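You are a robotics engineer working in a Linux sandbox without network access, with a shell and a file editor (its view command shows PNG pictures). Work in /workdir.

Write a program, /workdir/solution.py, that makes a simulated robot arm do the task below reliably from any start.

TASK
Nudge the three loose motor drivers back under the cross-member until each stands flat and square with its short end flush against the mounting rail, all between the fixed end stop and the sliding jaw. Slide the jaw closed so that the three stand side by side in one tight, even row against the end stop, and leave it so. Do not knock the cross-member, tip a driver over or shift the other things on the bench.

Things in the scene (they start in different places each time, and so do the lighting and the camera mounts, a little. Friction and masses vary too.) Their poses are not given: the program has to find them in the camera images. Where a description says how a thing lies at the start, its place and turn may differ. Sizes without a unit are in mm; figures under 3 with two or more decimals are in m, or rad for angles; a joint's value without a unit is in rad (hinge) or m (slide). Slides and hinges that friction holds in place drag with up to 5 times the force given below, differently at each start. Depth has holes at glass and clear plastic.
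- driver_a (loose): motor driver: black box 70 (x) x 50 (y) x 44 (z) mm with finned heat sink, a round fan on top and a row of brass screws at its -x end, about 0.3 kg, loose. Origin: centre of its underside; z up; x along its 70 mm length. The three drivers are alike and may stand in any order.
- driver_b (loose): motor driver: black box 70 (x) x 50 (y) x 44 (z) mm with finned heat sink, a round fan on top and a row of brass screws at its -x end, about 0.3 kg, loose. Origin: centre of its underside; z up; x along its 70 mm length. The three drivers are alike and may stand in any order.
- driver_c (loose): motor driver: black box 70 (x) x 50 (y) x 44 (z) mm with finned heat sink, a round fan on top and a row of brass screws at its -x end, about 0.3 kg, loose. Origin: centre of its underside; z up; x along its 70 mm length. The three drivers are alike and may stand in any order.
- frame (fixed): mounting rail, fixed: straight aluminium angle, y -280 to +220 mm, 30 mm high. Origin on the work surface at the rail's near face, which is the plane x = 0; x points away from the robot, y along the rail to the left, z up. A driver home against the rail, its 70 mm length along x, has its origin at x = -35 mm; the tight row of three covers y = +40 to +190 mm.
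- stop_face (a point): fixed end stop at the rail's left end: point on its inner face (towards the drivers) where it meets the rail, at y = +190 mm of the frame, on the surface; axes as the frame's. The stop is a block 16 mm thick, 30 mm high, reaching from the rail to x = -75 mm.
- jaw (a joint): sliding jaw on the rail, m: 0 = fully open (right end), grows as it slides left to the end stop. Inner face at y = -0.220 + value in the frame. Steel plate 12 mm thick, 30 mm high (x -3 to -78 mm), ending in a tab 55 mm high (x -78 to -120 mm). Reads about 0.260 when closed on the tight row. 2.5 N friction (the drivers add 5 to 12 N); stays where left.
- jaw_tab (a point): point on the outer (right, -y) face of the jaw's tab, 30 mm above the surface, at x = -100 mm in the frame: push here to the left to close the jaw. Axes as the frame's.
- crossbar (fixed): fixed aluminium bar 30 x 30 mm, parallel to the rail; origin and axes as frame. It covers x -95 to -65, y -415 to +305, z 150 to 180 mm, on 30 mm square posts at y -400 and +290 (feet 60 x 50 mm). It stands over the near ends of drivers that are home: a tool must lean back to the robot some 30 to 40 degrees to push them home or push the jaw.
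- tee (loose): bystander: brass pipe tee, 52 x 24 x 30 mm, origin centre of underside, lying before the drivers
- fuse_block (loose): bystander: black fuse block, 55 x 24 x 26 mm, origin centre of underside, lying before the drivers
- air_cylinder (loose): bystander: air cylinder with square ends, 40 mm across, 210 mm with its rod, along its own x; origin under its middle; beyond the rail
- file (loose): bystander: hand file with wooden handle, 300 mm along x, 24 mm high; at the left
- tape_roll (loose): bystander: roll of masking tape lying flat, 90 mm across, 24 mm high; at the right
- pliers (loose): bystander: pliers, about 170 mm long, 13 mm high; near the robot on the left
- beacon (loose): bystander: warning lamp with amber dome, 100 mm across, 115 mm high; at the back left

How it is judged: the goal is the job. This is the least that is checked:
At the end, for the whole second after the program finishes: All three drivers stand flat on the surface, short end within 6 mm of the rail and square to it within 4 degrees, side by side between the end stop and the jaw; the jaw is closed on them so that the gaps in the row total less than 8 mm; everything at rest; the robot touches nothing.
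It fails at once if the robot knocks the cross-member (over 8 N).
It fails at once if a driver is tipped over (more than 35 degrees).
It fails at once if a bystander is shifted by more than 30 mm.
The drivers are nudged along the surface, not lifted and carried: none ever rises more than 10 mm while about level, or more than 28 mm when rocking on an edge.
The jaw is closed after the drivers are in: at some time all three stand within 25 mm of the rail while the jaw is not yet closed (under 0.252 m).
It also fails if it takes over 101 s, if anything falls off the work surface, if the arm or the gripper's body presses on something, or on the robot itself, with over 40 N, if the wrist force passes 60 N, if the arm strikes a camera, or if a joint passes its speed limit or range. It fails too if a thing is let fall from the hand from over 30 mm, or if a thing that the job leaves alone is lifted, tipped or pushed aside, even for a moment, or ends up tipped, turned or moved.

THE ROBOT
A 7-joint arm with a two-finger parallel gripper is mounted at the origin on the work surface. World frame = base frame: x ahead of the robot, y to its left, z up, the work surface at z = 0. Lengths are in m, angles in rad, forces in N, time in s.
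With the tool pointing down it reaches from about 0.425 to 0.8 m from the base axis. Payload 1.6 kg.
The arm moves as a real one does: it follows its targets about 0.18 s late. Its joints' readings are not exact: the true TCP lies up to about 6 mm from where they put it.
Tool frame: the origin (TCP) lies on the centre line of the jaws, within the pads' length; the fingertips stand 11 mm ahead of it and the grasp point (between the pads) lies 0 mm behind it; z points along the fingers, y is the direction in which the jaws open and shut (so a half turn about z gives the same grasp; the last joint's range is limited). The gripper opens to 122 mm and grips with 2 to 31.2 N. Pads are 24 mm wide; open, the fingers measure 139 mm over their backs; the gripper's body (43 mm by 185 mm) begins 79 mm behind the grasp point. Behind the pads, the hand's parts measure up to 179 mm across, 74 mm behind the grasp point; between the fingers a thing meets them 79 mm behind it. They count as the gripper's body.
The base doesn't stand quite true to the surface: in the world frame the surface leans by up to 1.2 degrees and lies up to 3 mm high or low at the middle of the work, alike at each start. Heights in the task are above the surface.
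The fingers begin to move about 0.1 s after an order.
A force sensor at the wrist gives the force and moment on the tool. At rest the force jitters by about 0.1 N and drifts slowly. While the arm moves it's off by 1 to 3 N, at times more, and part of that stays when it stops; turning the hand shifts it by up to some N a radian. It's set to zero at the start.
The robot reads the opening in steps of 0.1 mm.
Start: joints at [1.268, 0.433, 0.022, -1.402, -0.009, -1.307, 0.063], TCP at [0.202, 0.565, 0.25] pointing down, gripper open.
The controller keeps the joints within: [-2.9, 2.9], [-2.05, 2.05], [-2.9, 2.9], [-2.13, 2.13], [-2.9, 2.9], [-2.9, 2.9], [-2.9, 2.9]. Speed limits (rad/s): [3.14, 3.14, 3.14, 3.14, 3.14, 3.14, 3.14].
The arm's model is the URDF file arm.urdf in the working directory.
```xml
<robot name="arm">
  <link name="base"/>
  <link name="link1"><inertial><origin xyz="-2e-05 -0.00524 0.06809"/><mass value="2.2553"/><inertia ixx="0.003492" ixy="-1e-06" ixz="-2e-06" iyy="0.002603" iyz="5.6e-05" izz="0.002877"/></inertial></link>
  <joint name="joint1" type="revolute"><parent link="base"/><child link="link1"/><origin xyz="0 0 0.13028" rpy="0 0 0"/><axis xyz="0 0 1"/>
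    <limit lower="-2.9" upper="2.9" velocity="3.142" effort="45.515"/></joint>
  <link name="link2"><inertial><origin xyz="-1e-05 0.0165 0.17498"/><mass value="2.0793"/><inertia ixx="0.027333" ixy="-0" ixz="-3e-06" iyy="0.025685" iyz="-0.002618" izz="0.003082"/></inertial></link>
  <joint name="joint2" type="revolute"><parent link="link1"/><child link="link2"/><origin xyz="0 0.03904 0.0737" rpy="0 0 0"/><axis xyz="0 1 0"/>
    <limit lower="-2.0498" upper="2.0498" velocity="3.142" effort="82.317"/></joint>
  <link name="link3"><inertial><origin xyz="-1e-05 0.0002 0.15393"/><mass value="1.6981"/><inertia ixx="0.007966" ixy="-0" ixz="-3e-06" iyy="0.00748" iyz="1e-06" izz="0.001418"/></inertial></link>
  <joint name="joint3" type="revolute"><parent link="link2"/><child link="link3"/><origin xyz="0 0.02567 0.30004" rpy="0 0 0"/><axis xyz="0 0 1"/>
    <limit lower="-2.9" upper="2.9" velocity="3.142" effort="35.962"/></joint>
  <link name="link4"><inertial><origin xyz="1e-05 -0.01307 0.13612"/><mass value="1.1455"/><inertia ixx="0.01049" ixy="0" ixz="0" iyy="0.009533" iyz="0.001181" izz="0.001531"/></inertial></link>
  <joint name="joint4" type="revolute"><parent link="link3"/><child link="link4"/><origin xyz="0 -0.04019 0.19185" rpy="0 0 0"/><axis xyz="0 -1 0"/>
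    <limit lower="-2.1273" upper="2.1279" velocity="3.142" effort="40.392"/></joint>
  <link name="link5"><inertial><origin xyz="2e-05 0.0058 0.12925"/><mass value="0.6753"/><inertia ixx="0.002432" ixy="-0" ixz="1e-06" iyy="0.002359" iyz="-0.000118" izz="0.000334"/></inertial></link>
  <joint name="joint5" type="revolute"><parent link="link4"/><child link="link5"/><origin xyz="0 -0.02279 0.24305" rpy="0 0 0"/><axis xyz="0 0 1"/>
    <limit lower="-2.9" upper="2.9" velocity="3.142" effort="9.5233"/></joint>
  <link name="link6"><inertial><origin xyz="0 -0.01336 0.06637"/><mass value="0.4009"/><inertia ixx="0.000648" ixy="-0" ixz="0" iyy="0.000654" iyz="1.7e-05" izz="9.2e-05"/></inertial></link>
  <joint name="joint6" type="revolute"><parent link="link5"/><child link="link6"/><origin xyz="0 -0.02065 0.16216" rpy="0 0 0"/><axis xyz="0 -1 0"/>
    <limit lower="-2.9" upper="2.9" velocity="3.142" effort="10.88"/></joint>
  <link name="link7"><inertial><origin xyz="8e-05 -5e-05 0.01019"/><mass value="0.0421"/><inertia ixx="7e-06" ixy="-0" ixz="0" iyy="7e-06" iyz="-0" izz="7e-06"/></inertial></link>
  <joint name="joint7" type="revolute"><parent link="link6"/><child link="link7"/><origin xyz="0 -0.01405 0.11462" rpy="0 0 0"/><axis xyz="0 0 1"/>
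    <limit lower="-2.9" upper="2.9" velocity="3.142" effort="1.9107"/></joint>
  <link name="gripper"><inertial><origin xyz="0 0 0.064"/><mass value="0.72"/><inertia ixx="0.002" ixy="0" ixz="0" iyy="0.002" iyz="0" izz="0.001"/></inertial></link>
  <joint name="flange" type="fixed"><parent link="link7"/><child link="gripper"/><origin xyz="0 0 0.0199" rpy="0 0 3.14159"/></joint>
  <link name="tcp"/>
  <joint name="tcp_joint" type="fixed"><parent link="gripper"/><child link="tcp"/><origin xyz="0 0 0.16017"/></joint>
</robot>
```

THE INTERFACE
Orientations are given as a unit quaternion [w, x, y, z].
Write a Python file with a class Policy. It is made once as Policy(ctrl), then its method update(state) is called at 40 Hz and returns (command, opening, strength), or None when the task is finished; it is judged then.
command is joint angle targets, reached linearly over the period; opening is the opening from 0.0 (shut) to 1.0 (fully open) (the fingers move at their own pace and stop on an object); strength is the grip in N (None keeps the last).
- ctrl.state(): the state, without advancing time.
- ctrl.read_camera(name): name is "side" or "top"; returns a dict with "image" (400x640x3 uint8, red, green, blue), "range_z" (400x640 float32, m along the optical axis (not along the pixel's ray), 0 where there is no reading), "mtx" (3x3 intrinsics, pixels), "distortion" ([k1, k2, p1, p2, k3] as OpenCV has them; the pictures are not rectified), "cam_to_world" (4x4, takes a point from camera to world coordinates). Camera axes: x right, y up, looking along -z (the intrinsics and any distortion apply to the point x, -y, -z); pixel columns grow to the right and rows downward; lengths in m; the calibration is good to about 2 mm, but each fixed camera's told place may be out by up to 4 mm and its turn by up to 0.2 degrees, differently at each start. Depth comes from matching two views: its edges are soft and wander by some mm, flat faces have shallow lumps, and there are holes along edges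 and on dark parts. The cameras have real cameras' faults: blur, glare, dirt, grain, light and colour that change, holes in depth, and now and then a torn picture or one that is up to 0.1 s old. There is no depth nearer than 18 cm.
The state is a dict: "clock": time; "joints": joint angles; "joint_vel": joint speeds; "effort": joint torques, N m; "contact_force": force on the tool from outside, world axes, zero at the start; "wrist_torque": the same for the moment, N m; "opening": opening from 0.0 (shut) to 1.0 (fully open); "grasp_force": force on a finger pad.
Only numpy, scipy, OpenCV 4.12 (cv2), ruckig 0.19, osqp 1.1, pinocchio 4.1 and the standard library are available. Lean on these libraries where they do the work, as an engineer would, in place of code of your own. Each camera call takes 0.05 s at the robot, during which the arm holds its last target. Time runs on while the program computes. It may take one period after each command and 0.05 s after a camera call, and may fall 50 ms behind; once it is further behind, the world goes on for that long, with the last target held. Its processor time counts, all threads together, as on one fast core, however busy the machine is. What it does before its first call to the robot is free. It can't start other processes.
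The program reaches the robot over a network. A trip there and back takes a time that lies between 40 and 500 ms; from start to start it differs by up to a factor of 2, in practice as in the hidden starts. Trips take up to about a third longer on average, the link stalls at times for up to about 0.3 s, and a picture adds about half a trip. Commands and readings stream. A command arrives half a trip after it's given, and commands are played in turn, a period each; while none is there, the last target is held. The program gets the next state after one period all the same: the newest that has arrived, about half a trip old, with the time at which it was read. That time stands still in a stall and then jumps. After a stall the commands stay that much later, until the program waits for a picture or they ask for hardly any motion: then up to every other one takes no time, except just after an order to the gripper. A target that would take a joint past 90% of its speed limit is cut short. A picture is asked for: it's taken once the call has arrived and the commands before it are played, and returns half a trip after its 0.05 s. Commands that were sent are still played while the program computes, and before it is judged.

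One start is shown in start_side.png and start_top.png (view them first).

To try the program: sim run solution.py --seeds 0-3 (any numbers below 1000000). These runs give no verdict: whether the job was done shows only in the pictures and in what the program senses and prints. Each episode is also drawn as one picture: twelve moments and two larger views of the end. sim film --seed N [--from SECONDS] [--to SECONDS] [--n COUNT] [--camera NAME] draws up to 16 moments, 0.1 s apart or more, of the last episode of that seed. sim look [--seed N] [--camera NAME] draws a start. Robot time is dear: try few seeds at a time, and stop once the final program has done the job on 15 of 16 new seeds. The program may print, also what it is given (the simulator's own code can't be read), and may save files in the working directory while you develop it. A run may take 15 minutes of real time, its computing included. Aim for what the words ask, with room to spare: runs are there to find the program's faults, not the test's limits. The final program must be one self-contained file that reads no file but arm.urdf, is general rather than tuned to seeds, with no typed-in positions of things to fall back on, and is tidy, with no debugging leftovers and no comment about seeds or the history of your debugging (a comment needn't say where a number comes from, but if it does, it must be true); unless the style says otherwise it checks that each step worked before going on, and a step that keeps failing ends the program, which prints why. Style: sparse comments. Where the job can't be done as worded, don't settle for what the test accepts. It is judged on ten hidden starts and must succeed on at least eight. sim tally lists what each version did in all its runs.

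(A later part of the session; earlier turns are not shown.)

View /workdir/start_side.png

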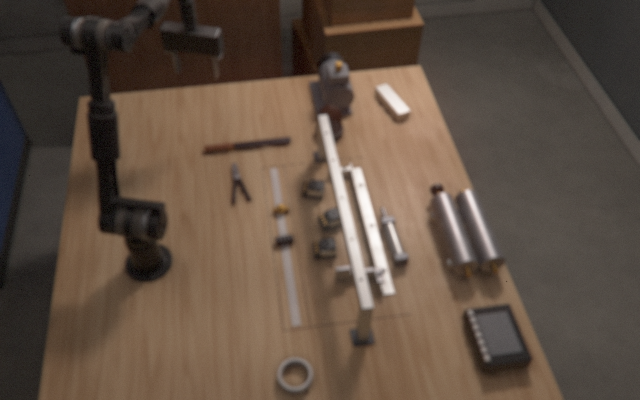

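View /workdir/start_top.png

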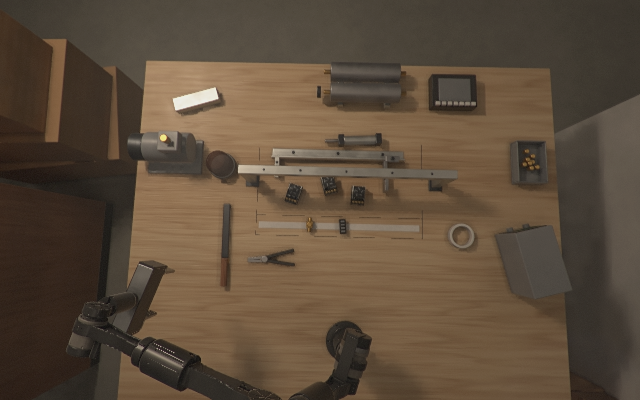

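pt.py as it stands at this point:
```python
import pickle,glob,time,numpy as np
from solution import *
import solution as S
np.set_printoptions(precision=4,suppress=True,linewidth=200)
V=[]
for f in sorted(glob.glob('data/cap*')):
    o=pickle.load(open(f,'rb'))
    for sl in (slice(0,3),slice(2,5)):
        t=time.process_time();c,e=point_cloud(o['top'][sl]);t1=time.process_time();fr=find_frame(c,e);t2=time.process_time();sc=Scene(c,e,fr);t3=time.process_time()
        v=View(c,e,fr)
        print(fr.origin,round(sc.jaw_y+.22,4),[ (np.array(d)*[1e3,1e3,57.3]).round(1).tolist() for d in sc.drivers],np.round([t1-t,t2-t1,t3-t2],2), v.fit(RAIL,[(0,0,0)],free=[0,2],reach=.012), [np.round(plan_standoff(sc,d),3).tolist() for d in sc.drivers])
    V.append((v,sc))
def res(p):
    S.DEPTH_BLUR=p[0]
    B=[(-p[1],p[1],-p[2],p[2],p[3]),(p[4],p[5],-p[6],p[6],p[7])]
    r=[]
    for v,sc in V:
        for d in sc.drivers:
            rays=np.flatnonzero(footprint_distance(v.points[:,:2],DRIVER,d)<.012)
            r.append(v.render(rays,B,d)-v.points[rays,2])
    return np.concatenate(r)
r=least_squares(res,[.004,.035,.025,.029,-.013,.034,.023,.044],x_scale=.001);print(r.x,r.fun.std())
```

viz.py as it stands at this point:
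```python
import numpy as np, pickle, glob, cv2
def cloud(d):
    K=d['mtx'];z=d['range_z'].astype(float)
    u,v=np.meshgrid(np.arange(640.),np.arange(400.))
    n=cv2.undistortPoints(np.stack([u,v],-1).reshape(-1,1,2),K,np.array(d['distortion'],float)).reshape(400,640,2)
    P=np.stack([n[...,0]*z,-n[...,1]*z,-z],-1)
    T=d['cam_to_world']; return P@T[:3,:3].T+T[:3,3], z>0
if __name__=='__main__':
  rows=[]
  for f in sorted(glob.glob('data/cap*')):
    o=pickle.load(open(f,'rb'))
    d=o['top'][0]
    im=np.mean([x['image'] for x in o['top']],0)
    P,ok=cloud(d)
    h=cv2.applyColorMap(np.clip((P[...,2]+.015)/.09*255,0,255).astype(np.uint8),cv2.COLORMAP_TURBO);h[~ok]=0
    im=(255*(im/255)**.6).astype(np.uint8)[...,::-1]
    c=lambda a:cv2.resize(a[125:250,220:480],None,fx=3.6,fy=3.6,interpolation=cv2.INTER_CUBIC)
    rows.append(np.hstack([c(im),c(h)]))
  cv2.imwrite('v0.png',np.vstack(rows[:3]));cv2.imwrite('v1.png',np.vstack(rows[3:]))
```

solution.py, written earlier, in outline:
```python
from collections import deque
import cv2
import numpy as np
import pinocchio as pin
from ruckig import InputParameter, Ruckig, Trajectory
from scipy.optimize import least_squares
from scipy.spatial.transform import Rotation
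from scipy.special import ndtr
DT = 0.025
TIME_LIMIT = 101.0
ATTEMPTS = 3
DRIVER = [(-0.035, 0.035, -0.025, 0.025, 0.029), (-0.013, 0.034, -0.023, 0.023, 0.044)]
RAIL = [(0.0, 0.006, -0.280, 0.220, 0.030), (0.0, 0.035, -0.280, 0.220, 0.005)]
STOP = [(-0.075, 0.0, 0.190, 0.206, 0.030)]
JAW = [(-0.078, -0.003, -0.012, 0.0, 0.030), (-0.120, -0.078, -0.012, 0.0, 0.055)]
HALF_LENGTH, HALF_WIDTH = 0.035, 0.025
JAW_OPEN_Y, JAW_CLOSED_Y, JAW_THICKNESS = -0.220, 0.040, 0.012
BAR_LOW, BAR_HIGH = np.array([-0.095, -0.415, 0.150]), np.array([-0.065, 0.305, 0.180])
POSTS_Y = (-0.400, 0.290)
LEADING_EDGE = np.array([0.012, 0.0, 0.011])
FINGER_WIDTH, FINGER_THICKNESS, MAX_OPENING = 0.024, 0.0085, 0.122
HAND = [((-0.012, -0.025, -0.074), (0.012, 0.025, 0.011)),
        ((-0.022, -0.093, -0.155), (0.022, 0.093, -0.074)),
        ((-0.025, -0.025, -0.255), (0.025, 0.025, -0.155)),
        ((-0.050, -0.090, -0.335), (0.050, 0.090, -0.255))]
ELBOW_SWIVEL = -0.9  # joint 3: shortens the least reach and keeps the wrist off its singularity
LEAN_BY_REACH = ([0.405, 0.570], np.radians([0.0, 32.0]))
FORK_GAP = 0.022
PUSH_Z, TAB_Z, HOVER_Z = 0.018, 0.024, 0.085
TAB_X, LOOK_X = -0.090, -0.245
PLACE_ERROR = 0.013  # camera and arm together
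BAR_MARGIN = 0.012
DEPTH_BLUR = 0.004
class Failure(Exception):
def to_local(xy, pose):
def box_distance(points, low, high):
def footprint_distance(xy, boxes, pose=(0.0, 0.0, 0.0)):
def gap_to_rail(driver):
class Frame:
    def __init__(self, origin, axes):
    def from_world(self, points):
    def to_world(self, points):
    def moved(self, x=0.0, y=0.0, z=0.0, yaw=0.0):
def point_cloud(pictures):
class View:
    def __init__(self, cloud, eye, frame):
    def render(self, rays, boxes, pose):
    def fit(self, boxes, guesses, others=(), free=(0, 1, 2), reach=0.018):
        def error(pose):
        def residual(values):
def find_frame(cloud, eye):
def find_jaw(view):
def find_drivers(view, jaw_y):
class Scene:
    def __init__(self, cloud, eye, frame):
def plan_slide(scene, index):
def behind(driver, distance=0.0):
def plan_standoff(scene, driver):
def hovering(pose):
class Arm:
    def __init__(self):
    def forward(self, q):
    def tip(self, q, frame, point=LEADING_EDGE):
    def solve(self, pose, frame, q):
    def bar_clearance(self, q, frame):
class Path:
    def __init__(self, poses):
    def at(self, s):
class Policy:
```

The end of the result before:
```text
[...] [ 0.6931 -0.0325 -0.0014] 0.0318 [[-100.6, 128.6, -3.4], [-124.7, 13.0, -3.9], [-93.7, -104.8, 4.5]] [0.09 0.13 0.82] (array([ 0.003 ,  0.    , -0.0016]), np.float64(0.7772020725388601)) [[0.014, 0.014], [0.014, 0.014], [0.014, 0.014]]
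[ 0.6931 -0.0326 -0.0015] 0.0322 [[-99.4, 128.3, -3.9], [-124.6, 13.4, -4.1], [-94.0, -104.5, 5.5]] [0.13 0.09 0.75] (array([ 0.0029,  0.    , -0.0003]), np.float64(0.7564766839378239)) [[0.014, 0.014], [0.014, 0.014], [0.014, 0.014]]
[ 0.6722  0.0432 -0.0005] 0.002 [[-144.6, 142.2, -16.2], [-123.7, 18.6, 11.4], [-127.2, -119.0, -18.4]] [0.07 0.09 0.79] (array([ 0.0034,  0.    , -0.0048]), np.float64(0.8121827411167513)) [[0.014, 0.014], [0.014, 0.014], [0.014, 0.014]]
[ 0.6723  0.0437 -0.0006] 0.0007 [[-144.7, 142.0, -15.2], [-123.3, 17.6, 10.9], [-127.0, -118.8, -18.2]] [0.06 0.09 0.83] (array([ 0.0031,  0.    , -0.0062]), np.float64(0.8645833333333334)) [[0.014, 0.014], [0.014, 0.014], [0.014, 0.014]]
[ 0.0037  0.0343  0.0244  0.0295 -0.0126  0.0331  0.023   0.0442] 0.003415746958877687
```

```bash
cd /workdir; OMP_NUM_THREADS=1 OPENBLAS_NUM_THREADS=1 python3 pt.py | head -3; cat > devtail.py <<'E'

import pickle, time
_Base = Policy
class _Ctrl:
    def __init__(s,c): s.c=c; s.pics=[]
    def state(s): return s.c.state()
    def read_camera(s,n):
        p=s.c.read_camera(n); s.pics.append(p); return p
class Policy(_Base):
    def __init__(s,c):
        s.rec=[]; s.lines=[]; super().__init__(_Ctrl(c))
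    def log(s,t): s.lines.append(t); super().log(t)
    def update(s,st):
        r=super().update(st)
        s.rec.append((st,s.q.copy(),None if s.pose is None else s.pose.copy(),s.zero.copy(),None if s.frame is None else (s.frame.origin,s.frame.axes)))
        if r is None:
            n='data/run_%d.pkl'%time.time_ns(); print(n)
            pickle.dump((s.rec,s.ctrl.pics,s.lines),open(n,'wb'))
        return r
E
cat solution.py devtail.py > dev.py; sim run dev.py --seeds 0
```

```text
[ 0.6684 -0.0072 -0.0022] 0.0045 [[-117.7, 114.0, 1.6], [-131.7, 12.2, -2.4], [-140.0, -123.4, -10.7]] [0.16 0.05 0.41] (array([ 0.0036,  0.    , -0.0003]), np.float64(0.8333333333333334)) [[0.014, 0.014], [0.014, 0.014], [0.014, 0.014]]
[ 0.6685 -0.0083 -0.0023] 0.006 [[-118.0, 114.9, 1.1], [-131.8, 13.7, -3.3], [-140.0, -122.3, -10.0]] [0.08 0.05 0.37] (array([ 0.0039,  0.    , -0.0011]), np.float64(0.8219895287958116)) [[0.014, 0.014], [0.014, 0.014], [0.014, 0.014]]
[ 0.6602 -0.0787 -0.0001] 0.001 [[-133.4, 131.0, -14.6], [-124.1, 9.1, 2.7], [-94.8, -112.3, -14.4]] [0.08 0.05 0.38] (array([0.0022, 0.    , 0.0008]), np.float64(0.7958115183246073)) [[0.014, 0.014], [0.014, 0.014], [0.014, 0.014]]
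seed 0: ran (97.5 s, 0.62 s of it while the program computed)
  peaks (forces smoothed over 0.04 s; joint_speed as a share of its limit): {'wrist_N': 35.37, 'joint_speed': 0.49}
  printed:
      0.0 s  seen: jaw 0.001 m; drivers -118, 138 mm, -19 deg; -102, -12 mm, -9 deg; -100, -118 mm, -5 deg
      8.4 s  surface felt at +2.5 mm
     16.3 s  driver stopped +0.7 mm from where the rail was expected
     26.4 s  driver stopped -0.4 mm from where the rail was expected
     36.9 s  driver stopped -0.4 mm from where the rail was expected
     38.3 s  seen: jaw -0.000 m; drivers -27, 129 mm, -3 deg; -31, -120 mm, -4 deg; -34, -125 mm, 8 deg
     59.2 s  jaw stopped -9.3 mm from where it should close
     62.6 s  seen: jaw 0.257 m; drivers -27, 165 mm, -2 deg; -27, 112 mm, 2 deg; -29, 66 mm, -4 deg
     75.1 s  jaw stopped -9.8 mm from where it should close
     78.4 s  seen: jaw 0.258 m; drivers -26, 164 mm, -1 deg; -28, 112 mm, 2 deg; -29, 63 mm, -4 deg
     91.0 s  jaw stopped -9.8 mm from where it should close
     94.6 s  seen: jaw 0.257 m; drivers -26, 163 mm, 1 deg; -26, 113 mm, -1 deg; -30, 65 mm, -6 deg
     94.6 s  giving up: the row will not close up
    data/run_1799216488951487151.pkl
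seed 0 drawn, picture: /workdir/pics/film_8_0.png
1 run
```

```bash
cd /workdir; cat > plot.py <<'E'
import sys,pickle,glob,numpy as np,cv2
from solution import *
np.set_printoptions(precision=1,suppress=True,linewidth=200)
def load(f):
    rec,pics,lines=pickle.load(open(f,'rb'));A=Arm();T=[]
    for st,q,pose,zero,fr in rec:
        if pose is None: continue
        F=Frame(*fr)
        T.append(np.r_[st['clock'],pose[:3]*1e3,A.tip(st['joints'],F)*1e3,(st['contact_force']-zero)@F.axes,A.bar_clearance(st['joints'],F)*1e3,st['effort'][4:]])
    return np.array(T),pics,lines
def crops(pics,idx):
    return [cv2.resize((255*(np.mean([p['image'] for p in pics[i:i+3]],0)[130:230,230:430,::-1]/255)**.7).astype(np.uint8),None,fx=4.5,fy=4.5,interpolation=cv2.INTER_CUBIC) for i in idx]
if __name__=='__main__':
    T,pics,lines=load(sys.argv[1])
    a,b,n=float(sys.argv[2]),float(sys.argv[3]),int(sys.argv[4])
    for r in T[(T[:,0]>a)&(T[:,0]<b)][::n]: print(r)
    print('min clear',T[:,10].min())
    from viz import cloud
    rows=[]
    for i,c in zip((4,7),crops(pics,(4,7))):
        P,e=point_cloud(pics[i:i+3]);h=cv2.applyColorMap(np.clip((np.nan_to_num(P[...,2],nan=-1)+.015)/.09*255,0,255).astype(np.uint8),cv2.COLORMAP_TURBO)
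        rows.append(np.hstack([c,cv2.resize(h[130:230,230:430],None,fx=4.5,fy=4.5,interpolation=cv2.INTER_NEAREST)]))
    cv2.imwrite('v0.png',np.vstack(rows))
E
python3 plot.py data/run_1799216488951487151.pkl 0 62 14
```

View /workdir/v0.png

View /workdir/pics/film_8_0.png

```text
[   1.8 -215.   138.3  125.  -529.7  570.5  231.9   -0.     0.    -0.   437.5   -0.4   -0.    -0. ]
[   2.2 -215.   138.3  125.  -529.7  570.5  231.9   -0.1    0.2   -0.1  437.5   -0.     0.2    0. ]
[   2.5 -215.   138.3  125.  -523.9  567.1  224.6   -2.     0.4    0.4  427.    -0.2    0.2    0.1]
[   2.9 -215.   138.3  125.  -428.4  502.6  176.5    2.1   -1.4    0.4  306.8    0.     0.2    0.1]
[   3.2 -215.   138.3  125.  -302.3  375.1  148.4    4.5   -2.9    0.7  159.9    0.1    0.3    0.1]
[   3.6 -213.2  138.8  123.6 -222.7  200.8  136.2    6.6   -5.7    1.5  124.3    0.2    0.6    0.1]
[   3.9 -185.2  147.8  101.4 -214.7  141.   126.5    6.2   -5.8    1.4  122.     0.1    0.8    0.1]
[   4.3 -164.6  154.5   85.  -199.7  142.1  113.5    6.8   -7.1    3.3  108.4    0.1    0.9    0.1]
[   4.6 -164.6  154.5   85.  -174.2  151.6   86.6    7.    -8.5    2.7   75.6   -0.8    0.9    0.1]
[   5.  -164.6  154.5   79.8 -166.6  155.4   83.9   -0.1   -0.1   -0.2   67.6   -0.7    1.     0. ]
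[   5.3 -164.6  154.5   58.8 -164.8  155.9   83.5   -0.2   -0.     0.4   66.2    0.     1.    -0.1]
[   5.7 -164.6  154.5   37.7 -163.   156.3   67.2    0.3    0.5    0.7   62.8    0.     1.    -0.1]
[   6.  -164.6  154.5   27.2 -162.9  156.3   45.9    0.3    0.1    0.5   66.6    0.     1.    -0.1]
[   6.4 -164.6  154.5   22.  -163.9  155.3   31.3   -0.2    0.1   -0.    67.7    0.     1.    -0.1]
[   6.8 -164.6  154.5   21.4 -164.6  154.7   22.8   -0.3   -0.     0.1   68.5    0.     1.1   -0.1]
[   7.1 -164.6  154.5   18.6 -164.5  154.6   21.9   -0.6    0.2    0.    68.4    0.1    1.1   -0.1]
[   7.4 -164.6  154.5   15.8 -164.5  154.3   19.6   -0.4    0.1   -0.2   68.4    0.1    1.1   -0.1]
[   7.8 -164.6  154.5   13.  -164.5  154.4   16.8   -0.     0.1   -0.2   68.4    0.1    1.    -0.1]
[   8.2 -164.6  154.5   10.2 -164.5  154.4   14.1   -0.4    0.     0.1   68.5    0.1    1.1   -0.1]
[   8.5 -164.6  154.5    9.7 -164.4  154.4   10.    -4.2    0.7    8.1   68.4    0.2    1.3   -0.1]
[   8.8 -164.6  154.5   18.  -164.3  154.4    9.8   -9.     2.2   15.5   68.5   -0.4    1.6    0.1]
[   9.2 -164.6  154.5   18.  -162.   144.6   15.9   -0.1   -1.5   -0.3   68.9   -0.6    0.3    0. ]
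[   9.6 -161.9  153.5   18.  -165.9  155.9   17.4    0.     0.3   -0.7   69.4   -0.7    0.3    0.1]
[   9.9 -152.6  150.3   18.  -165.7  156.    17.9   -0.3    0.3   -0.4   69.2   -0.2    1.1   -0. ]
[  10.2 -144.2  146.2   18.  -156.3  152.6   19.9   -0.9    0.2   -0.1   63.1    0.1    1.1   -0.1]
[  10.6 -135.8  142.3   18.  -147.5  148.9   18.5   -1.8    0.6    1.7   59.3    0.1    1.5   -0.1]
[  10.9 -127.4  138.7   18.  -139.1  147.2   18.7   -1.3    0.4    0.    57.     0.1    1.6   -0.1]
[  11.3 -118.9  135.4   18.  -129.6  143.3   18.7   -2.     1.1    0.2   56.8    0.1    1.6   -0.1]
[  11.7 -110.3  132.4   18.  -120.3  139.3   18.5   -2.2    1.3    2.4   57.3    0.2    1.5   -0.1]
[  12.  -101.6  129.8   18.  -113.3  134.1   16.7   -2.     2.1    1.8   59.8    0.2    0.6   -0.1]
[  12.3  -92.9  127.6   18.  -106.9  129.9   15.5   -2.8    2.6    3.1   61.6    0.3    0.4   -0.1]
[ 12.7 -83.8 126.3  18.  -98.1 126.1  15.   -2.7   2.1   2.8  60.6   0.4   0.3  -0.1]
[ 13.  -80.4 126.3  18.  -89.9 124.2  15.3  -1.6   2.1   0.   56.3   0.5   0.3  -0.1]
[ 13.4 -77.6 126.3  18.  -82.1 126.   18.3  -1.6   2.2  -0.7  48.6   0.1   0.3  -0.1]
[ 13.7 -74.8 126.3  18.  -78.8 126.8  18.7  -2.3   2.3   0.9  45.9  -0.2   0.3   0.1]
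[ 14.1 -72.  126.3  18.  -75.7 126.7  18.4  -3.1   2.7   3.2  43.4  -0.2   0.2   0.1]
[ 14.4 -69.2 126.3  18.  -73.  126.4  18.2  -3.2   2.6   3.3  41.2  -0.2   0.3   0.1]
[ 14.8 -66.4 126.3  18.  -70.6 126.2  18.1  -3.    2.6   3.3  39.2  -0.2   0.2   0.1]
[ 15.2 -63.6 126.3  18.  -69.3 126.1  17.8  -9.5   2.7   8.8  37.9  -0.    0.5   0.1]
[ 15.5 -86.3 126.3  25.2 -69.1 126.2  17.6 -16.    2.7  15.2  37.4   0.3   0.9   0.1]
[  15.8 -116.9  126.3   53.9  -72.3  125.3   15.7    0.5    3.    -0.6   41.6    0.1    0.9   -0.1]
[  16.1 -145.7  126.3   81.   -97.3  121.4   36.7    0.3    2.5    0.1   51.5   -0.3    0.9    0.1]
[  16.5 -150.   117.3   85.  -133.1  127.4   69.5   -0.6    2.3   -0.1   69.9   -0.4    0.3    0.1]
[  16.9 -150.    65.8   85.  -148.3  126.3   83.7    0.1    2.5   -0.    76.9   -0.5    0.3    0.1]
[  17.2 -150.1    9.    85.  -149.7   96.4   85.1    0.2    2.2   -1.    75.8   -0.5    0.3   -0.1]
[  17.6 -150.1   -4.5   85.  -149.3   35.1   85.4   -0.4    2.5   -1.6   68.3   -0.4    0.2   -0.1]
[  17.9 -150.1   -4.5   81.2 -149.9   -4.8   85.1   -0.2    0.7    0.1   63.5    0.2    0.2   -0.1]
[  18.3 -150.1   -4.5   60.2 -150.1   -1.7   85.    -0.2    0.1    0.1   64.2    0.2    0.2   -0.1]
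[  18.6 -150.1   -4.5   39.2 -149.7   -2.    72.1   -0.7    0.6    0.2   62.9    0.2    0.9   -0.1]
[  19.  -150.1   -4.5   27.8 -149.5   -2.1   52.2   -0.3   -0.3   -0.    64.2    0.3    0.8   -0. ]
[  19.4 -150.1   -4.5   22.  -149.4   -2.8   34.1   -0.3   -0.    -0.4   70.     0.3    0.1   -0.1]
[  19.7 -150.1   -4.5   21.8 -150.    -3.8   23.8   -0.5    0.5   -0.2   74.     0.3    0.1   -0.1]
[  20.  -150.1   -4.5   18.  -150.1   -4.    21.8   -0.4    0.3    0.1   74.8    0.3    0.1   -0.1]
[  20.4 -143.8   -5.5   18.  -150.2   -4.    17.9   -0.2    0.    -0.1   76.3    0.3    0.1   -0.1]
[  20.7 -134.3   -7.3   18.  -147.    -4.4   17.5   -0.8    0.1   -0.8   74.6    0.3    0.7   -0.1]
[  21.1 -125.5   -9.9   18.  -139.1   -6.    17.1   -0.2    0.1   -0.1   70.6    0.4    0.8   -0.1]
[  21.4 -116.4  -11.9   18.  -130.8   -9.4   16.9   -1.8    0.6   -0.6   69.5    0.6    0.1   -0.1]
[  21.8 -107.   -13.4   18.  -121.4  -11.4   17.    -1.7    1.4   -0.1   67.8    0.7    0.1   -0.1]
[  22.1  -97.4  -14.4   18.  -113.4  -12.9   17.    -1.6    0.9    0.3   66.1    0.7   -0.    -0.1]
[  22.5  -89.8  -14.9   18.  -103.5  -14.3   16.9   -2.2    1.1    0.3   63.3    0.8   -0.1   -0.1]
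[ 22.8 -82.2 -15.1  18.  -97.4 -14.7  17.2  -2.    2.2   1.3  60.9   0.8  -0.1  -0.1]
[ 23.2 -79.4 -15.1  18.  -86.9 -15.7  17.5  -2.5   1.5  -0.3  52.9   0.1  -0.2   0.1]
[ 23.6 -76.6 -15.1  18.  -81.3 -15.4  18.   -1.7   1.3  -0.2  48.1   0.1  -0.2   0.1]
[ 23.9 -73.8 -15.1  18.  -78.2 -15.2  18.1  -1.6   1.   -0.3  45.6   0.1  -0.2   0.1]
[ 24.1 -71.8 -15.1  18.  -77.  -15.1  18.1  -1.9   1.3  -0.7  44.6   0.1  -0.2   0.1]
[ 24.6 -69.2 -15.1  18.  -73.4 -15.1  18.1  -1.9   1.3  -0.2  41.6   0.1  -0.2   0.1]
[ 24.9 -66.4 -15.1  18.  -71.2 -15.1  18.1  -2.1   1.5  -0.2  39.7   0.1  -0.2   0.1]
[ 25.3 -63.6 -15.1  18.  -70.5 -15.1  17.7  -9.    2.3   6.5  38.9   0.5   0.2   0.1]
[ 25.6 -86.2 -15.1  25.2 -70.3 -15.2  17.5 -14.1   3.1  11.1  38.4   0.8   0.5   0.1]
[  26.  -116.8  -15.1   53.9  -70.3  -15.2   17.4  -15.1    3.8   13.    38.3    1.7    1.2   -0.1]
[  26.4 -145.7  -15.1   81.   -93.3  -18.5   32.9   -0.7    0.3    0.6   49.4   -0.1    0.4    0.1]
[  26.7 -149.9  -24.    85.  -124.7  -17.1   57.8   -1.1    2.1    0.2   59.7   -0.2    0.2    0.1]
[  26.9 -149.   -75.6   85.  -143.2  -17.4   76.1   -0.4    1.8   -0.4   72.3   -0.3    0.1    0.1]
[  27.4 -148.4 -112.4   85.  -149.9  -33.8   84.8   -0.4    1.6   -0.2   74.6    0.3    0.1   -0.1]
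[  27.7 -148.4 -113.1   85.  -148.8  -85.2   87.    -0.2    0.7   -0.5   71.5    0.4    0.    -0.1]
[  28.1 -148.4 -113.1   81.2 -148.8 -113.6   86.3    0.1    0.7    0.1   70.     0.4    0.1   -0.1]
[  28.4 -148.4 -113.1   60.2 -147.9 -110.7   84.4   -0.8    0.6    0.6   69.6    0.4    0.2   -0.1]
[  28.8 -148.4 -113.1   49.7 -146.7 -112.7   71.4   -0.5    0.4    0.1   67.3    0.4   -0.    -0.1]
[  29.1 -148.4 -113.1   32.2 -148.1 -112.8   59.9    0.1    0.4    0.5   68.9    0.4   -0.    -0.1]
[  29.5 -148.4 -113.1   23.4 -148.3 -112.6   41.6   -0.5    1.2    0.2   73.3    0.5   -0.1   -0.1]
[  29.9 -148.4 -113.1   22.  -148.3 -112.6   28.3   -0.1    1.1    0.2   78.5    0.5   -0.1   -0.1]
[  30.1 -148.4 -113.1   18.  -148.4 -112.5   22.3   -0.4    0.5    0.4   80.9    0.5   -0.1   -0.1]
[  30.5 -148.4 -113.1   18.  -148.3 -112.5   21.7   -0.1    0.8    0.2   81.1    0.5   -0.1   -0.1]
[  30.9 -142.8 -113.7   18.  -148.5 -113.1   18.1   -0.     0.1    0.1   82.6    0.5   -0.2   -0.1]
[  31.2 -133.  -114.6   18.  -145.3 -113.1   17.9    0.2    0.5   -0.4   80.9    0.5    0.3   -0.1]
[  31.6 -123.3 -115.7   18.  -137.5 -113.8   17.7   -2.     0.4    1.1   77.4    0.9    0.4   -0.1]
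[  31.8 -115.  -116.8   18.  -130.4 -115.3   17.7   -1.     0.6    1.    73.1    0.8   -0.1   -0.1]
[  32.3 -106.1 -117.9   18.  -120.3 -116.6   17.7   -0.8   -0.1    0.2   68.7    0.8   -0.3   -0.1]
[  32.6  -96.5 -119.1   18.  -112.3 -117.6   17.6   -1.5    0.     1.7   65.8    0.8   -0.3   -0.1]
[  33.   -87.  -120.2   18.  -102.2 -119.6   17.7   -1.7    0.1    1.1   61.8    0.9   -0.5   -0.1]
[  33.4  -81.4 -120.7   18.   -92.  -119.8   17.9   -0.3    0.2    0.2   55.4    0.2   -0.5   -0.1]
[  33.7  -78.6 -120.7   18.   -83.3 -120.6   18.    -1.     0.7    0.3   49.9    0.1   -0.4   -0. ]
[  34.1  -75.8 -120.7   18.   -80.  -120.5   17.9   -0.8    0.6    0.3   47.2    0.2   -0.4    0. ]
[  34.4  -73.  -120.7   18.   -77.4 -120.5   17.9   -1.2    0.5    0.4   45.     0.2   -0.4    0.1]
[  34.8  -70.8 -120.7   18.   -74.5 -120.5   17.9   -1.     0.8    0.5   42.6    0.2   -0.3    0.1]
[  35.1  -68.  -120.7   18.   -72.2 -120.5   17.9   -0.9    0.5    0.2   40.6    0.2   -0.2    0.1]
[  35.4  -65.2 -120.7   18.   -70.8 -120.5   17.8   -4.     1.     2.3   39.3    0.5    0.1    0. ]
[  35.8  -62.8 -120.7   18.   -70.4 -120.4   17.6   -9.7    2.5    6.5   38.6    0.9    0.3    0.1]
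[  36.1  -87.5 -120.7   27.2  -70.3 -120.5   17.4  -14.5    4.1   10.8   38.2    1.3    0.4    0.1]
[  36.5 -118.3 -120.7   55.7  -70.7 -120.5   17.4   -3.3    2.3    3.8   39.1    1.1    0.7   -0.1]
[  36.8 -146.6 -120.7   81.9  -98.4 -126.4   38.    -0.4    0.5    0.4   51.6    0.     0.2    0.1]
[  37.2 -161.2 -120.7   85.  -137.5 -122.3   69.6    0.4   -0.1    0.2   69.7   -0.1    0.5    0.1]
[  37.5 -214.8 -120.7   85.  -154.6 -123.3   83.6    0.5   -0.    -1.    80.2   -0.3   -0.1    0.1]
[  37.9 -245.  -120.7   85.  -188.5 -122.6   84.6   -0.2   -0.2    0.6  106.9   -0.4   -0.1    0.1]
[  38.3 -245.  -120.7   85.  -234.4 -121.5   86.1   -0.2    0.8   -2.   138.9   -0.5   -0.2    0.1]
[  40.1 -225.5 -138.2   85.  -245.  -120.6   85.     0.4    0.9   -2.7  147.3   -0.5    0.5    0.1]
[  40.5 -179.7 -179.3   85.  -235.3 -127.6   85.7    0.7    1.    -2.6  140.9    0.2    0.5   -0.1]
[  40.7 -132.7 -221.3   85.  -207.9 -152.6   85.8    0.5   -0.    -0.9  123.9    0.3    0.5   -0.1]
[  41.1  -95.  -255.2   85.  -153.8 -202.6   85.3   -1.2    1.     0.6   81.4    0.7   -0.2   -0.1]
[  41.4  -90.  -259.6   85.  -118.9 -238.8   85.6    1.     1.1   -0.7   53.7    0.7   -0.3   -0.1]
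[  41.8  -90.  -259.6   81.2  -92.1 -258.7   85.1   -0.6    0.1   -0.1   31.8    0.8   -0.4    0.1]
[  42.2  -90.  -259.6   60.2  -89.6 -258.5   84.4   -0.3    0.8    0.2   30.2    0.8   -0.3   -0. ]
[  42.6  -90.  -259.6   40.1  -88.1 -259.5   69.4   -0.9    0.2    0.1   29.7    0.9   -0.4   -0.1]
[  42.9  -90.  -259.6   31.3  -89.4 -259.1   50.2    0.1    0.7   -0.2   38.1    0.9   -0.4   -0.1]
[  43.2  -90.  -259.6   28.   -89.6 -258.9   36.    -0.3    0.3    0.4   45.4    0.8   -0.5   -0.1]
[  43.6  -90.  -259.6   24.1  -89.9 -259.5   28.4   -0.4    0.4   -0.    45.5    0.9   -0.5   -0.1]
[  43.9  -90.  -259.6   24.   -89.9 -259.7   28.    -0.2    0.     0.5   45.4    0.8   -0.5   -0.1]
[  44.3  -90.  -250.9   24.   -90.1 -259.9   24.2   -0.1    0.1   -0.4   45.2    0.8   -0.5   -0.1]
[  44.6  -90.  -239.7   24.   -91.5 -258.    22.8    0.2   -0.4   -0.3   47.6    0.8    0.1    0.1]
[  45.   -90.  -228.5   24.   -91.4 -246.    21.1    0.8   -2.5   -1.9   54.5    0.8   -0.4    0.1]
[  45.3  -90.  -217.3   24.   -93.3 -246.4   23.2    4.2  -10.7   -8.5   54.     0.5   -2.4    0. ]
[  45.7  -90.  -206.1   24.   -93.3 -235.7   23.2    3.6  -10.7   -8.2   53.9    0.5   -2.4    0. ]
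[  46.   -90.  -194.9   24.   -93.2 -226.7   23.3    4.2  -10.9   -8.3   53.8    0.5   -2.3    0. ]
[  46.4  -90.  -184.5   24.   -93.2 -214.8   23.3    4.2  -10.1   -8.6   53.8    0.6   -2.3    0. ]
[  46.8  -90.  -173.3   24.   -93.1 -204.    23.3    3.8  -10.4   -8.1   53.7    0.6   -2.3    0. ]
[  47.1  -90.  -162.1   24.   -93.  -193.2   23.3    3.8  -10.2   -7.6   53.6    0.6   -2.3    0. ]
[  47.4  -90.  -150.9   24.   -93.  -183.2   23.3    4.5  -10.3   -8.4   53.5    0.6   -2.3    0. ]
[  47.8  -90.  -139.7   24.   -93.  -173.7   23.4    5.   -11.3  -10.    53.4    0.6   -2.5    0. ]
[  48.1  -90.  -128.5   24.   -92.9 -161.6   23.4    5.   -11.8   -9.6   53.3    0.6   -2.5    0. ]
[  48.5  -90.  -117.3   24.   -92.8 -150.    23.4    4.8  -11.7   -9.2   53.2    0.7   -2.5   -0. ]
[  48.8  -90.  -106.1   24.   -92.8 -139.5   23.4    4.7  -11.8   -9.5   53.1    0.7   -2.5    0. ]
[  49.1  -90.   -94.9   24.   -92.7 -130.3   23.4    5.4  -11.3   -9.6   53.1    0.7   -2.5    0. ]
[  49.5  -90.   -83.7   24.   -92.6 -117.4   23.4    4.9  -11.7   -9.3   53.1    0.7   -2.5    0. ]
[  49.9  -90.   -72.5   24.   -92.6 -108.4   23.5    6.   -13.   -10.8   52.8    0.7   -2.8    0. ]
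[ 50.2 -90.  -61.3  24.  -92.6 -98.   23.5   5.7 -12.7 -11.   52.8   0.7  -2.8   0. ]
[ 50.6 -90.  -50.1  24.  -92.5 -86.1  23.5   5.9 -12.7 -10.6  52.8   0.8  -2.7   0. ]
[ 50.9 -90.  -40.5  24.  -92.4 -77.   23.5   5.3 -12.8 -11.2  52.7   0.9  -2.7   0. ]
[ 51.3 -90.  -29.3  24.  -92.4 -66.2  23.5   5.8 -12.8 -10.4  52.7   0.9  -2.7   0. ]
[ 51.6 -90.  -18.1  24.  -92.3 -56.   23.5   5.7 -13.2 -10.2  52.6   0.8  -2.7   0. ]
[ 52.  -90.   -6.9  24.  -92.3 -45.7  23.5   5.1 -13.2 -10.7  52.5   0.4  -2.7   0. ]
[ 52.3 -90.    4.3  24.  -92.2 -34.3  23.5   5.4 -13.1 -10.4  52.3   0.2  -2.6  -0. ]
[ 52.7 -90.    8.3  24.  -92.3 -24.9  23.6   8.7 -14.6 -13.2  52.1   0.1  -3.    0. ]
[ 53.  -90.   11.4  24.  -92.4 -17.3  23.9   9.3 -14.4 -12.   52.    0.   -2.9  -0. ]
[ 53.4 -90.   14.6  24.  -92.6 -14.9  24.1   8.8 -14.1 -11.7  51.9  -0.   -2.9   0. ]
[ 53.7 -90.   17.7  24.  -92.6 -11.5  24.1   9.5 -14.3 -11.9  51.8  -0.1  -2.9  -0. ]
[ 54.1 -90.   20.9  24.  -92.8  -8.8  24.3   9.1 -14.4 -11.3  51.9   0.   -2.9  -0. ]
[ 54.5 -90.   24.   24.  -92.8  -5.3  24.3   9.  -13.9 -12.2  51.9   0.   -2.9   0. ]
[ 54.8 -90.   27.2  24.  -92.9  -3.2  24.5   8.4 -14.6 -10.4  51.8   0.1  -2.9  -0. ]
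[ 55.2 -90.   30.3  24.  -92.9   0.7  24.6   8.5 -14.5 -11.6  51.9   0.1  -2.8   0. ]
[ 55.4 -90.   33.5  24.  -92.9   3.3  24.6   8.8 -14.1 -12.   52.    0.1  -2.8   0. ]
[ 55.8 -90.   36.6  24.  -93.1   6.3  24.8   7.9 -14.2 -11.4  51.8   0.1  -2.9  -0. ]
[ 56.2 -90.   39.8  24.  -93.1   9.9  24.8   8.  -14.6 -12.2  51.8   0.2  -2.8   0. ]
[ 56.5 -90.   42.9  24.  -93.2   9.8  25.1   9.9 -17.  -14.2  51.6   0.3  -3.3   0. ]
[ 56.9 -90.   46.1  24.  -93.6   9.6  25.6  10.2 -18.7 -14.8  51.4   0.3  -3.7   0. ]
[ 57.2 -90.   49.   24.  -93.9   9.5  26.2   9.9 -20.3 -16.4  51.2   0.5  -4.   -0. ]
[ 57.5 -90.   52.2  24.  -94.1   9.4  26.5  10.2 -21.6 -17.1  51.    0.5  -4.3  -0.1]
[ 57.9 -90.   53.5  24.  -94.6   9.3  27.4  10.7 -23.1 -19.6  50.8   0.7  -4.5  -0. ]
[ 58.3 -90.   53.5  24.  -95.    9.2  28.   11.5 -24.4 -20.8  50.6   0.7  -4.8  -0. ]
[ 58.6 -90.   53.5  24.  -95.    9.2  28.   11.  -24.4 -20.4  50.6   0.7  -4.8  -0.1]
[ 59.  -90.   53.5  24.  -94.9   9.3  28.   11.  -24.4 -20.7  50.6   0.7  -4.7  -0. ]
[ 59.4 -90.   51.   24.  -94.9   9.2  28.   10.9 -24.5 -20.5  50.6   0.7  -4.8  -0. ]
[ 59.7 -90.   30.2  24.  -94.9   9.3  28.   11.1 -24.3 -20.5  50.6   1.1  -5.1  -0.2]
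[ 60.  -90.    9.2  24.  -94.5   9.8  27.5  -1.8 -15.2  -5.6  52.2   1.9  -4.2  -0.1]
[ 60.4 -90.5  -5.8  24.5 -91.6  10.9  25.8  -1.3  -1.   -0.   52.3   0.8  -0.4  -0.1]
[  60.8 -112.1   -5.8   46.5  -90.3    2.6   24.1   -0.5   -0.2   -0.4   52.3    0.7   -0.3   -0.1]
[  61.1 -141.4   -5.8   76.2  -97.1   -7.1   31.9   -0.6   -1.2   -1.2   53.    -0.1    0.3    0.1]
[  61.4 -153.8   -5.8   85.  -131.3   -4.4   60.8    0.1   -1.    -0.8   64.1   -0.3    0.     0.1]
[  61.8 -197.2   -5.8   85.  -151.8   -5.2   82.4    0.6    0.4   -1.8   77.5   -0.3    0.1    0.1]
min clear 28.29697841488228
```

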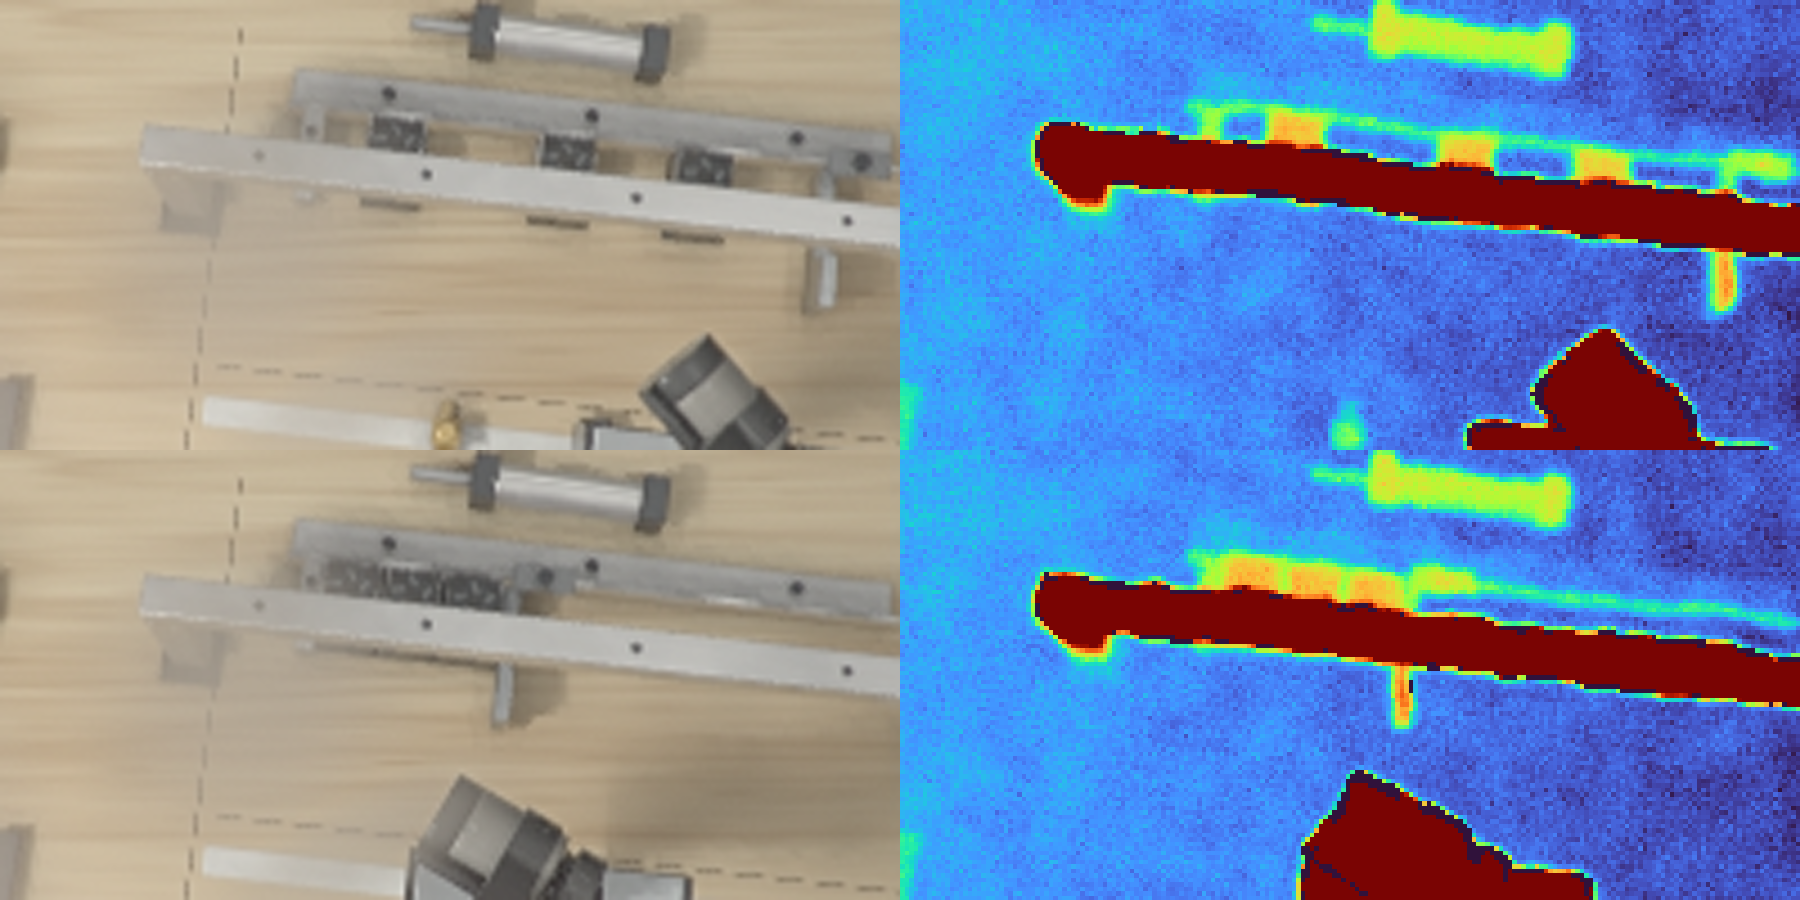

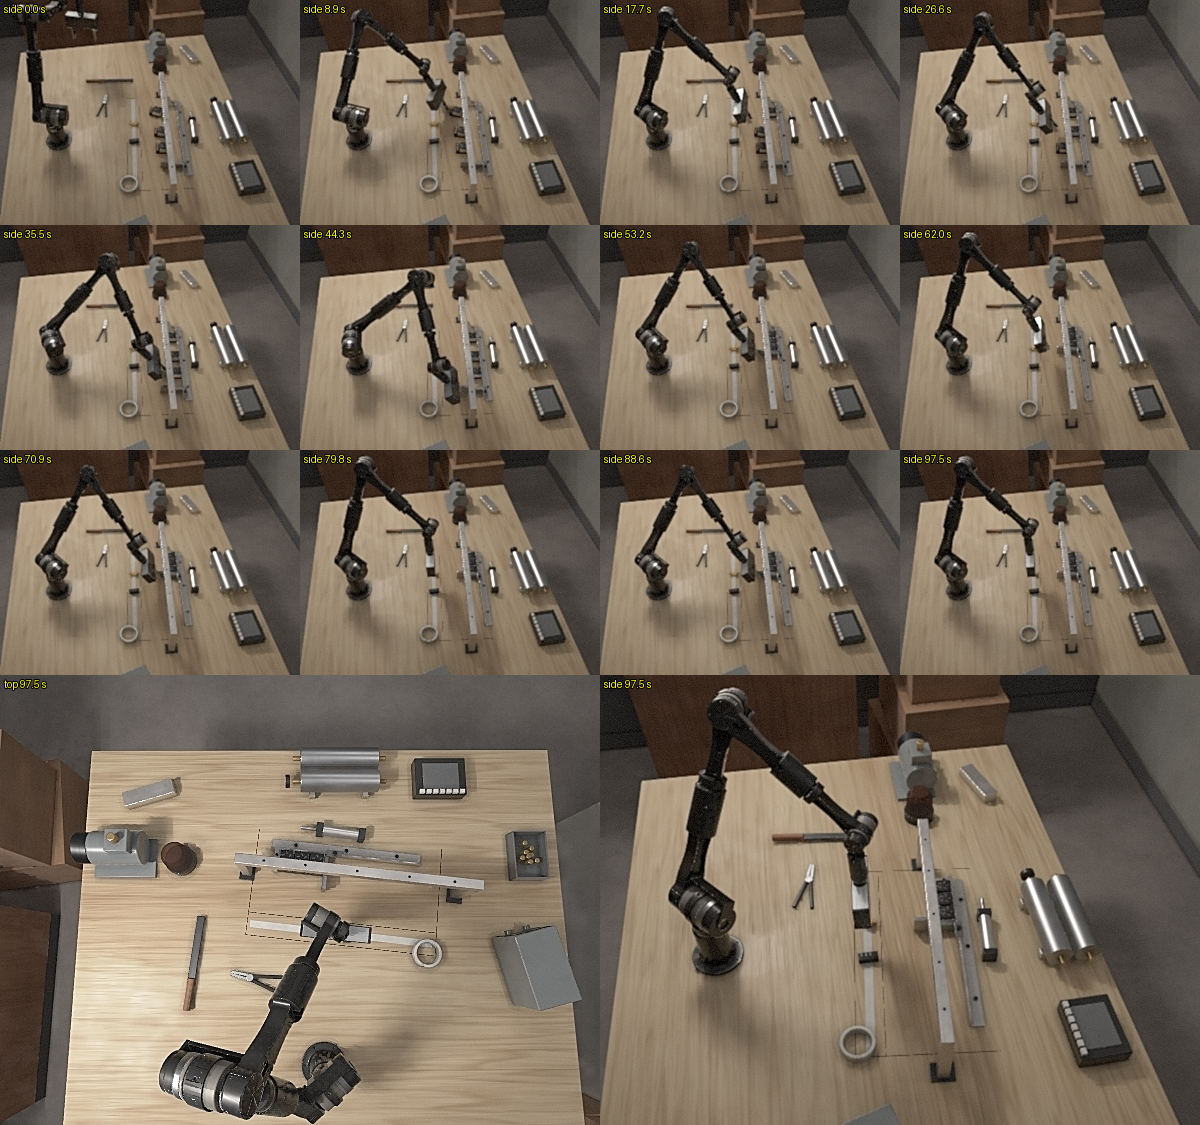

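```bash
cd /workdir; cat > st.py <<'E'
import pickle,numpy as np,solution as S
from solution import *
np.set_printoptions(precision=2,suppress=True,linewidth=200)
rec,pics,lines=pickle.load(open('data/run_1799216488951487151.pkl','rb'));A=Arm()
for t in (15.5,25.9,58.9,59.0,74.8):
    st,q,pose,z,fr=min(rec,key=lambda r:abs(r[0]['clock']-t))
    if t<50: q=min(rec,key=lambda r:abs(r[0]['clock']-(15.25 if t<20 else 25.3)))[1]
    g=pin.computeGeneralizedGravity(A.model,A.data,st['joints'])
    print(t,q,(q-st['joints'])*1e3,st['effort']-g,(st['effort']-g)/(q-st['joints']))
E
python3 st.py
```

```text
15.5 [ 0.85  0.88 -0.9  -1.91  1.57 -0.41 -0.97] [-1.97  1.76  1.63  3.78  6.6   5.33 -4.15] [-4.68 11.03  2.06  5.67  0.17  0.43  0.05] [2376.15 6269.03 1264.42 1499.29   26.45   80.04  -13.07]
25.9 [ 0.54  0.85 -0.9  -1.97  1.75 -0.56 -1.43] [-3.3   4.64  3.25 12.76  0.66  4.7   9.08] [-0.49 -0.43 -0.28  2.08  1.6   1.07 -0.08] [ 149.47  -92.42  -85.56  163.22 2410.83  226.66   -8.27]
58.9 [ 0.72  0.81 -0.9  -2.01  1.73 -0.46 -1.29] [ 32.83   1.39  21.72  19.46   3.73 -31.03  -7.44] [16.51 -3.15  4.92  7.38  0.56 -5.06 -0.02] [  503.08 -2273.78   226.32   379.18   149.36   162.93     2.48]
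59.0 [ 0.72  0.81 -0.9  -2.01  1.73 -0.46 -1.29] [ 32.83   1.42  21.72  19.48   3.7  -31.03  -7.45] [16.49 -3.15  4.92  7.41  0.54 -5.03 -0.05] [  502.4  -2221.81   226.41   380.43   146.22   162.22     6.39]
74.8 [ 0.72  0.81 -0.9  -2.01  1.73 -0.46 -1.29] [ 31.8   -8.97  23.44  10.73   5.7  -34.2   -8.22] [17.52 -1.19  5.52  6.93  0.54 -5.35 -0.03] [550.84 132.86 235.64 645.33  94.85 156.38   3.98]
```

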